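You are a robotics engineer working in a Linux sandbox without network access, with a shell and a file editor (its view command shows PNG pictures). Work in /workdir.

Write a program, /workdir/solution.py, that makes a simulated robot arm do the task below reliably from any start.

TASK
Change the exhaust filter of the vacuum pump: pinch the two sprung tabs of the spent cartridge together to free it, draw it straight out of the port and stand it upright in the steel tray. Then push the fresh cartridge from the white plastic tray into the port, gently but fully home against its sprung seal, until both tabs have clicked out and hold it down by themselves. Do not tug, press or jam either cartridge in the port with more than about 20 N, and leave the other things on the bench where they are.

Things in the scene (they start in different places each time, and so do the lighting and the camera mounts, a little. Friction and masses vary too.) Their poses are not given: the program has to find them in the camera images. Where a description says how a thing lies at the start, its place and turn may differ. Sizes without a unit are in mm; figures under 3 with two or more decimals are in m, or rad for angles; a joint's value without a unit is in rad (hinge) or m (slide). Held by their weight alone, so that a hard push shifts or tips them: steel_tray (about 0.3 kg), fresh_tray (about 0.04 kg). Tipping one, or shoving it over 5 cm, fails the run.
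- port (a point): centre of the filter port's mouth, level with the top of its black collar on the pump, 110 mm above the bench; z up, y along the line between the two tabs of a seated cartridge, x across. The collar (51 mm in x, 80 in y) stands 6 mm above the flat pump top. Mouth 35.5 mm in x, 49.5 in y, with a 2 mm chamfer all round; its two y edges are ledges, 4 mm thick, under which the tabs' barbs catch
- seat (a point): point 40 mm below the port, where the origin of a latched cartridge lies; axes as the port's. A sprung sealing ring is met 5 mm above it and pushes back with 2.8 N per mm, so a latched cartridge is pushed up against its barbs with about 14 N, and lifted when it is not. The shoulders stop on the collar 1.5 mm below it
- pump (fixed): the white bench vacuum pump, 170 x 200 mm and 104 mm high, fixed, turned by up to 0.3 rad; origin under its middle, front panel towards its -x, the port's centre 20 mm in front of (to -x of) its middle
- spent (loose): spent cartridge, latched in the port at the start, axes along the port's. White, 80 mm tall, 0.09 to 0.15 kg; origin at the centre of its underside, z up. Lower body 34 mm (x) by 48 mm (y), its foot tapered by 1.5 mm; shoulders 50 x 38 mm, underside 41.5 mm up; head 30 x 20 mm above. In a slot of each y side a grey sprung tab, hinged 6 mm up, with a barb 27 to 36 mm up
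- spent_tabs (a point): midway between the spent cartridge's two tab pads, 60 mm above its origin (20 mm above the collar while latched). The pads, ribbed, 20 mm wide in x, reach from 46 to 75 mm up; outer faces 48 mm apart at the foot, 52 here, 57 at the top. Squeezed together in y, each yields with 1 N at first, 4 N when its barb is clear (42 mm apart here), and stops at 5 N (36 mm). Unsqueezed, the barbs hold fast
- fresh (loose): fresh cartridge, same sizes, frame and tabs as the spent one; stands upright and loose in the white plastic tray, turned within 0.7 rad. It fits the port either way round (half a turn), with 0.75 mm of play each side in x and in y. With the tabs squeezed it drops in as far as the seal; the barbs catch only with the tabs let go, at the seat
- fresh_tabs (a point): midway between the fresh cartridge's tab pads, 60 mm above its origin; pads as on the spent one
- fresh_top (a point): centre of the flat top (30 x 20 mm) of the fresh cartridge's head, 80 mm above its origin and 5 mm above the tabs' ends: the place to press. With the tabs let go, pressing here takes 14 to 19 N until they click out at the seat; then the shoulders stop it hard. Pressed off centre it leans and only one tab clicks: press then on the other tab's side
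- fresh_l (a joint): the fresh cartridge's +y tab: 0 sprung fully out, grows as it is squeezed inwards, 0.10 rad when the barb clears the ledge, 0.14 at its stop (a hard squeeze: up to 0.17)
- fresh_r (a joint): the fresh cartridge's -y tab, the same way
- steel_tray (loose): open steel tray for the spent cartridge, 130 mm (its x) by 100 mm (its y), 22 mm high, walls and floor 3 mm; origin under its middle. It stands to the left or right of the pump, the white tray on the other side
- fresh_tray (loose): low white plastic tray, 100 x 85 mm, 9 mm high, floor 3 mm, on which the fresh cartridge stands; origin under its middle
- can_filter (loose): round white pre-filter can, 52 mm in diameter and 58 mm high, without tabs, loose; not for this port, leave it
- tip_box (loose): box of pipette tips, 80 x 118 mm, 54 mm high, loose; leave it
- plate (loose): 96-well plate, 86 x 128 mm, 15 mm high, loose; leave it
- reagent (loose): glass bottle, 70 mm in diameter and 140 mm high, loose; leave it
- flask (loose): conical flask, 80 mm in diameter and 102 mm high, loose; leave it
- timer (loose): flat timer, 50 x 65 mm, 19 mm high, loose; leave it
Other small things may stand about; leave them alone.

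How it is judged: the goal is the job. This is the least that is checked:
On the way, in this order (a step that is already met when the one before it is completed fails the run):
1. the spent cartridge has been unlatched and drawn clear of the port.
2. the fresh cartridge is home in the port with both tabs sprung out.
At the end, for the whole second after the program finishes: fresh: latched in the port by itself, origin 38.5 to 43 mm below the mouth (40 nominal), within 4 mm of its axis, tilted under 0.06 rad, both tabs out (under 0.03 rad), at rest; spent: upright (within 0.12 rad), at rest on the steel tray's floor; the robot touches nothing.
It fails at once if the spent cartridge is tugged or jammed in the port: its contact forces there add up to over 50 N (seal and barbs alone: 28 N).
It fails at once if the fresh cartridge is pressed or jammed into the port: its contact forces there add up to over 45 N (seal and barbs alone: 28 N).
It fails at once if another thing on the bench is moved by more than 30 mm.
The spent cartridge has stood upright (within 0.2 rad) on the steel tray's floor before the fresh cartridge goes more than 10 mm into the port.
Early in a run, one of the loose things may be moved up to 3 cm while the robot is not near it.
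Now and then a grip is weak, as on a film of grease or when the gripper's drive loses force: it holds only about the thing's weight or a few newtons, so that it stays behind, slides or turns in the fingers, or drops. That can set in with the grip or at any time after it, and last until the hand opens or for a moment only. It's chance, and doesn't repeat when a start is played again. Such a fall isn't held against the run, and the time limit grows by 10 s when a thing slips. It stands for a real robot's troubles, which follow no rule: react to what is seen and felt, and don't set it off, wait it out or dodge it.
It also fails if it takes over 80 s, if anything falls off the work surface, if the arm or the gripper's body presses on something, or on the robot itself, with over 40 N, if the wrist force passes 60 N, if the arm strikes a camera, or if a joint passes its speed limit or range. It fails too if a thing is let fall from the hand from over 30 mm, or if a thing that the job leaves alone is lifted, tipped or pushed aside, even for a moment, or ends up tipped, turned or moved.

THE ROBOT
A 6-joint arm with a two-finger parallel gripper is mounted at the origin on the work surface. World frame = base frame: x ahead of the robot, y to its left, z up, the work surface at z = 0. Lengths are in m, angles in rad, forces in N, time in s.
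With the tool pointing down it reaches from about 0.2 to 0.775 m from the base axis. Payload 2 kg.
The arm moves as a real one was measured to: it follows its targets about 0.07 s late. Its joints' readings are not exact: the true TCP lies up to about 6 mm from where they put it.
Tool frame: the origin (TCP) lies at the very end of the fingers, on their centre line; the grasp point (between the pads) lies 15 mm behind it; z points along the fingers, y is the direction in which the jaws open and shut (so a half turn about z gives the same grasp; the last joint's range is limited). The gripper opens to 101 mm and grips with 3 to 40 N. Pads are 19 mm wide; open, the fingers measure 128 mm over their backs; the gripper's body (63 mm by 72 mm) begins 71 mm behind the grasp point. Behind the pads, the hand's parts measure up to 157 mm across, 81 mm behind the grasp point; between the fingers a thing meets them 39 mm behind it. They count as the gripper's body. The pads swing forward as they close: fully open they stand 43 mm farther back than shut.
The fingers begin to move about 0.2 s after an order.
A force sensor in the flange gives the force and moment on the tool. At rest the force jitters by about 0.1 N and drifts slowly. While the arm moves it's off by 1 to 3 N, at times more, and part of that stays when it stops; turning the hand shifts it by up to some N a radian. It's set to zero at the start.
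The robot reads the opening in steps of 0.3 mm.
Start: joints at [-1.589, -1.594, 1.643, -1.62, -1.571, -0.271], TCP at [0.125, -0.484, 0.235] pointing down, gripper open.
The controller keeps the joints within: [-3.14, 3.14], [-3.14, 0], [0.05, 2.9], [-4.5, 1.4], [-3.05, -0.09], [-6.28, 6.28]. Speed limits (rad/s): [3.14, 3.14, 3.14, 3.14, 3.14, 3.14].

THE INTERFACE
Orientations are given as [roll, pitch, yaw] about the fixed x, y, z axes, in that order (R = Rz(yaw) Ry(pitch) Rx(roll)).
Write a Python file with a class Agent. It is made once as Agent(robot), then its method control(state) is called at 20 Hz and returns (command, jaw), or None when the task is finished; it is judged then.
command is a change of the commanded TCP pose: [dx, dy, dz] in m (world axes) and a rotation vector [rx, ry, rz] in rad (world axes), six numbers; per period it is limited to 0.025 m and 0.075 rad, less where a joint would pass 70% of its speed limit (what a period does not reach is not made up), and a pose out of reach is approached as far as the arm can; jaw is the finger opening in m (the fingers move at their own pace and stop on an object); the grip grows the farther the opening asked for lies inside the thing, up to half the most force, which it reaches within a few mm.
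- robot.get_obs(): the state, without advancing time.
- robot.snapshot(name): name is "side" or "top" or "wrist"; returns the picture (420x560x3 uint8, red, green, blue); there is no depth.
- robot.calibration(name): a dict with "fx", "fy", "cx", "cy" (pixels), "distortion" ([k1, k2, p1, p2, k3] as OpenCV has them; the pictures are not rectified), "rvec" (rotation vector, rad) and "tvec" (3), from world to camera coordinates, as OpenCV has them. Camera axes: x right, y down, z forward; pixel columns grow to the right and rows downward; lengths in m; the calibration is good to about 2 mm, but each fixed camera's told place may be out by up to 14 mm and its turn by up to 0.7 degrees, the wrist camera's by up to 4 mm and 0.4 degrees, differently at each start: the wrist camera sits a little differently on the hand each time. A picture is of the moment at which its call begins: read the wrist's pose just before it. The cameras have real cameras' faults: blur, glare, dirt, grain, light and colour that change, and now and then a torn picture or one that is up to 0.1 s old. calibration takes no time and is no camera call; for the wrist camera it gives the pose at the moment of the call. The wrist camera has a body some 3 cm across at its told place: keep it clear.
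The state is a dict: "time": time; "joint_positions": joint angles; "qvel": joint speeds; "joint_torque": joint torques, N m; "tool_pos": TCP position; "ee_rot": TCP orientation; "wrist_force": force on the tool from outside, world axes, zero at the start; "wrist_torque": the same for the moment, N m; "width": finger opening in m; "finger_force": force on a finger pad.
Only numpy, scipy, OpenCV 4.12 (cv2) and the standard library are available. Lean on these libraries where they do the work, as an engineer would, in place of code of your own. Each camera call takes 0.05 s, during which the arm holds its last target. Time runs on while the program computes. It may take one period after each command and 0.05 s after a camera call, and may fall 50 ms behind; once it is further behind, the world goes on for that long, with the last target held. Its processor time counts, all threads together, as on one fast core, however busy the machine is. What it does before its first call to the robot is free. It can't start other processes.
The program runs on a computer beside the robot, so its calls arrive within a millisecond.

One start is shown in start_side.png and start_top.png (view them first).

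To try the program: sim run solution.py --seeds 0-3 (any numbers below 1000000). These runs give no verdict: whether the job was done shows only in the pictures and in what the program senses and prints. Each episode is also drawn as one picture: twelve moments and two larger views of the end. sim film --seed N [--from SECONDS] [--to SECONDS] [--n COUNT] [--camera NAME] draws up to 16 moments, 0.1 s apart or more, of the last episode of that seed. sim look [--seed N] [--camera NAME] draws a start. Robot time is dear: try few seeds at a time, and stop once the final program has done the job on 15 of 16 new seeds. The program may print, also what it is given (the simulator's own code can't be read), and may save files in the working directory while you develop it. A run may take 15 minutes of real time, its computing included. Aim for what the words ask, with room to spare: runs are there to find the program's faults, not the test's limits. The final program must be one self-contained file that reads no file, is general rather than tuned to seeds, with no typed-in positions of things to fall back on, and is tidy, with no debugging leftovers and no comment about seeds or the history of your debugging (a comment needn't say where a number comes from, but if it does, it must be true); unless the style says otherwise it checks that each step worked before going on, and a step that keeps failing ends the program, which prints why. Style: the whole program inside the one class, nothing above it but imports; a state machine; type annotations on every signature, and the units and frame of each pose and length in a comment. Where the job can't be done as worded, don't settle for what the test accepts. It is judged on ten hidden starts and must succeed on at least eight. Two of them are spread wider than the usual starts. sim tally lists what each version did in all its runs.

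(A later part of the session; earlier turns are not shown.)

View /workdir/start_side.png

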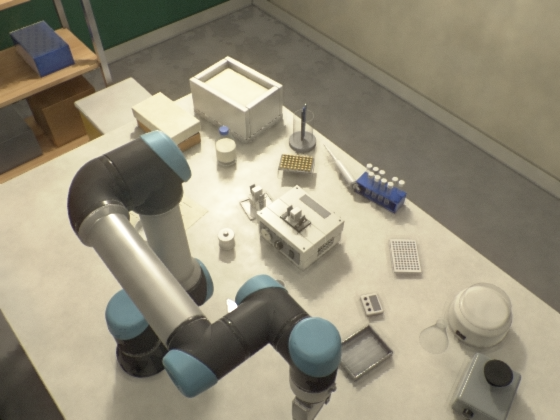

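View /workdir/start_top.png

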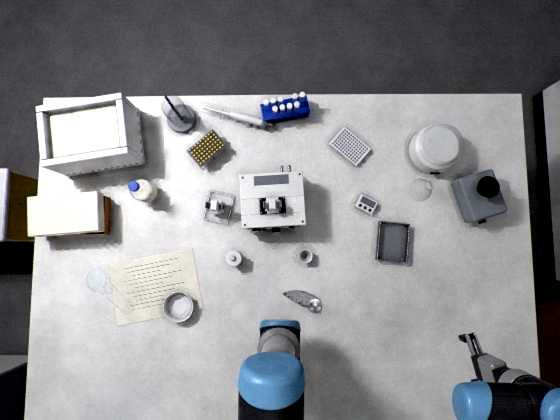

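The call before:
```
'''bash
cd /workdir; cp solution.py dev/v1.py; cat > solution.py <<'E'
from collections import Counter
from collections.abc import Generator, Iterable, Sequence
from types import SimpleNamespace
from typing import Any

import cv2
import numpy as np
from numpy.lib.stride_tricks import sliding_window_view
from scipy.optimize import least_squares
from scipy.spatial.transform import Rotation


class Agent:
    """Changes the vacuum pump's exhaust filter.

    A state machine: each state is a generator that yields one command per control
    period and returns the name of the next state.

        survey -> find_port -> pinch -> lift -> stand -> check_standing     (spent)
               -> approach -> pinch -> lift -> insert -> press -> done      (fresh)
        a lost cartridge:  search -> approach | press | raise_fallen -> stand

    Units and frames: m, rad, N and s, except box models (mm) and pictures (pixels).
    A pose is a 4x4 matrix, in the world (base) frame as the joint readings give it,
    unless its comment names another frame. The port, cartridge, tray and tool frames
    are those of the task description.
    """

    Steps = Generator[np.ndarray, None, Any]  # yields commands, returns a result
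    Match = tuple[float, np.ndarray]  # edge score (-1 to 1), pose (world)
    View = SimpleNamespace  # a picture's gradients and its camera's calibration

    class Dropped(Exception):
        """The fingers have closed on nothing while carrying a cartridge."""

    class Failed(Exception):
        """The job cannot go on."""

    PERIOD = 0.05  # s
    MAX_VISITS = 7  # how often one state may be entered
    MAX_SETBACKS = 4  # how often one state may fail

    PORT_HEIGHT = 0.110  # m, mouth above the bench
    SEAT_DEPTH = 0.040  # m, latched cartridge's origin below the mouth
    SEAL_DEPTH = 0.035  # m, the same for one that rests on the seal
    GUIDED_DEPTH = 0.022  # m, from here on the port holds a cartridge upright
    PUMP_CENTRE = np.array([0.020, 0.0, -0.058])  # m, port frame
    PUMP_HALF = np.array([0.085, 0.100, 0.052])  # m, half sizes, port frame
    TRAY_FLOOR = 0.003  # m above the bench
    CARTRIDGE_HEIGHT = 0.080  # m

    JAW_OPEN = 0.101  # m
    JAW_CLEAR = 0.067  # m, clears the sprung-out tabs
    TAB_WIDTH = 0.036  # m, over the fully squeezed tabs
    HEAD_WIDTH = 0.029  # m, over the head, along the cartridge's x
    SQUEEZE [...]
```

```text
--- 1
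0.58 (0.39 -0.38) 0.45 (0.26 -0.12) || 0.76 (0.40 -0.38) 0.57 (0.40 -0.38) 0.33 (0.63 -0.09)
1.03 (0.58 0.33) 0.46 (0.26 0.46) || 0.42 (0.59 0.35) 0.32 (0.62 0.40) 0.32 (0.31 0.43)
t 2.5716497898101807
tabs [array([28.2, 28.8]), array([25.2, 25.4]), array([28.4, 28.6])]
tray 0.51 [595.0 332.7 -3.3 | 0.000 0.000 0.087]
stand whole 0.42 [596.2 331.4 -7.2 | -0.002 0.011 0.067]
 fresh whole 0.33 [402.6 -383.6 -5.7 | 0.000 0.000 0.072]
 fresh whole 0.33 [403.6 -383.8 -4.0 | 0.000 0.000 0.069]
stand plain 0.36 [595.3 331.4 -14.7 | -0.004 -0.019 0.059]
 fresh plain 0.37 [403.3 -383.8 -3.5 | 0.000 0.000 0.072]
 fresh plain 0.36 [404.2 -384.0 -2.7 | 0.000 0.000 0.074]
dock 0.55 [578.8 21.1 61.3 | 0.007 0.001 0.291]
dock 0.41 [580.1 20.6 66.8 | -0.004 -0.001 0.296]
 held 8 0.52 [-0.4 0.9 -42.7 | 0.017 0.011 0.001] 0.18
 held 10 0.45 [-0.9 1.0 -43.0 | 0.014 0.016 -0.020] 0.18
 held 15 0.38 [-1.0 0.7 -47.1 | 0.004 0.012 -0.026] 0.18
 held 16 0.52 [-0.4 0.4 -45.9 | 0.007 0.009 -0.001] 0.18
 held 17 0.48 [-0.5 0.2 -45.1 | 0.003 0.021 0.002] 0.18
--- 2
0.92 (0.60 -0.24) 0.30 (0.58 -0.33) || 0.44 (0.57 -0.25) 0.41 (0.60 -0.26) 0.35 (0.45 -0.37)
0.46 (0.52 0.37) 0.34 (0.31 0.32) || 0.58 (0.55 0.36) 0.32 (0.63 0.11) 0.30 (0.28 0.45)
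t 1.8031995296478271
tabs [array([28.8, 28.4]), array([28.2, 26.6]), array([29.2, 28.2])]
tray 0.47 [602.0 -242.5 -3.1 | 0.000 0.000 -0.181]
stand whole 0.35 [618.0 -245.0 -1.3 | -0.002 0.006 -0.228]
 fresh whole 0.27 [554.8 366.2 -3.4 | 0.000 0.000 -0.108]
 fresh whole 0.28 [555.6 365.9 -2.8 | 0.000 0.000 -0.088]
stand plain 0.29 [619.2 -246.8 -0.7 | -0.020 -0.014 -0.230]
 fresh plain 0.28 [556.9 366.2 2.9 | 0.000 0.000 -0.079]
 fresh plain 0.26 [555.6 365.9 -3.1 | 0.000 0.000 -0.090]
dock 0.38 [553.4 -9.1 65.4 | -0.023 0.025 -0.230]
dock 0.30 [553.1 -8.6 67.0 | -0.031 -0.006 -0.251]
 held 8 0.38 [0.2 -0.5 -40.7 | -0.005 0.023 -0.004] 0.16
 held 10 0.30 [-1.2 -0.1 -41.5 | -0.003 0.034 -0.021] 0.17
 held 15 0.43 [-2.2 -0.6 -48.3 | -0.015 0.015 -0.014] 0.17
 held 16 0.41 [0.2 -0.2 -44.1 | -0.004 0.018 -0.008] 0.16
 held 17 0.32 [-0.9 0.2 -42.7 | 0.001 0.049 -0.002] 0.16
--- 5
0.93 (0.44 -0.15) 0.67 (0.57 -0.13) || 0.43 (0.42 -0.15) 0.42 (0.44 -0.15) 0.33 (0.49 -0.15)
0.43 (0.71 0.22) 0.41 (0.50 0.27) || 0.35 (0.28 0.50) 0.34 (0.58 0.30) 0.32 (0.48 0.26)
t 1.7585644721984863
tabs [array([28.8, 28.8]), array([19. , 31.6]), array([19.4, 21. ])]
tray 0.47 [423.6 -138.9 -3.0 | 0.000 0.000 -0.148]
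stand whole 0.24 [437.2 -141.7 -3.0 | 0.001 0.010 -0.133]
 fresh whole 0.12 [286.1 463.4 3.7 | 0.000 0.000 1.781]
 fresh whole 0.10 [316.2 467.8 1.1 | 0.000 0.000 0.221]
stand plain 0.23 [440.1 -151.5 5.0 | -0.062 0.031 0.198]
 fresh plain 0.10 [310.6 460.1 0.4 | 0.000 0.000 1.764]
 fresh plain 0.16 [301.2 440.5 -3.7 | 0.000 0.000 -1.350]
dock 0.40 [608.9 20.0 64.7 | -0.004 0.004 -0.114]
dock 0.0751 [608.2 18.0 93.2 | -0.027 -0.015 -0.120]
 held 8 0.44 [-0.0 -0.8 -41.2 | -0.019 0.012 -0.006] 0.17
 held 10 0.37 [-1.2 -0.5 -39.5 | -0.013 0.039 -0.004] 0.18
 held 15 0.26 [-22.4 -2.7 -67.4 | 0.021 0.431 -0.004] 0.17
 held 16 0.29 [-31.5 5.2 -43.4 | 0.033 0.457 0.008] 0.18
 held 17 0.0282 [0.0 0.0 -43.0 | 0.000 0.000 0.000] 0.18
--- 12
0.59 (0.54 -0.40) 0.55 (0.51 -0.11) || 0.73 (0.56 -0.39) 0.33 (0.64 -0.35) 0.31 (0.48 -0.41)
0.87 (0.49 0.38) 0.56 (0.48 0.37) || 0.49 (0.47 0.39) 0.48 (0.52 0.36) 0.39 (0.61 0.39)
t 1.8592679500579834
tabs [array([28.8, 28.8]), array([25.2, 25.2]), array([29. , 28.6])]
tray 0.59 [495.5 377.3 -3.8 | 0.000 0.000 0.050]
stand whole 0.31 [501.4 384.9 -2.9 | 0.003 0.012 0.073]
 fresh whole 0.31 [554.4 -395.5 -4.8 | 0.000 0.000 0.407]
 fresh whole 0.31 [556.0 -395.2 -1.3 | 0.000 0.000 0.407]
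stand plain 0.29 [502.3 381.4 -0.7 | -0.011 0.015 0.245]
 fresh plain 0.36 [554.8 -395.5 -3.9 | 0.000 0.000 0.404]
 fresh plain 0.37 [556.1 -395.3 -1.1 | 0.000 0.000 0.407]
dock 0.47 [553.2 30.0 62.5 | -0.008 0.001 -0.180]
dock 0.36 [554.2 30.8 67.2 | 0.006 -0.007 -0.194]
 held 8 0.49 [-0.5 1.2 -41.8 | 0.012 0.014 -0.022] 0.16
 held 10 0.48 [-0.8 1.1 -42.2 | 0.012 0.015 -0.024] 0.16
 held 15 0.42 [-0.8 1.4 -47.8 | 0.010 0.008 -0.046] 0.17
 held 16 0.47 [-1.0 0.9 -48.6 | 0.004 0.006 -0.031] 0.17
 held 17 0.47 [-8.9 1.3 -46.6 | 0.007 0.159 -0.023] 0.16
--- 24
1.09 (0.46 -0.38) 0.66 (0.57 -0.15) || 0.42 (0.47 -0.40) 0.35 (0.50 -0.41) 0.32 (0.24 -0.10)
0.40 (0.56 0.24) 0.33 (0.60 0.15) || 0.61 (0.55 0.24) 0.28 (0.26 0.52) 0.27 (0.55 0.31)
t 1.7747795581817627
tabs [array([28.8, 28.4]), array([25.6, 24.8]), array([28.8, 28.4])]
tray 0.52 [445.6 -388.5 -2.9 | 0.000 0.000 -0.033]
stand whole 0.30 [455.0 -395.3 -0.3 | 0.002 -0.023 -0.001]
 fresh whole 0.30 [543.2 235.6 -7.0 | 0.000 0.000 0.340]
 fresh whole 0.25 [544.3 235.7 -3.1 | 0.000 0.000 0.348]
stand plain 0.29 [467.2 -394.8 -4.6 | 0.011 0.071 0.004]
 fresh plain 0.37 [544.4 235.9 -4.1 | 0.000 0.000 0.349]
 fresh plain 0.28 [547.7 241.1 -12.1 | 0.000 0.000 -1.106]
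dock 0.34 [560.7 -6.0 66.6 | 0.002 0.024 0.017]
dock 0.25 [561.2 -6.6 72.8 | -0.005 0.026 0.029]
 held 8 0.41 [-0.1 0.7 -41.9 | 0.012 0.017 -0.004] 0.16
 held 10 0.42 [-2.4 0.7 -46.0 | -0.000 0.016 -0.035] 0.16
 held 15 0.43 [-1.7 0.3 -47.4 | -0.006 0.020 -0.014] 0.16
 held 16 0.41 [0.6 0.5 -43.6 | 0.006 0.012 -0.006] 0.16
 held 17 0.34 [0.5 0.4 -40.7 | 0.005 0.040 0.005] 0.16
```

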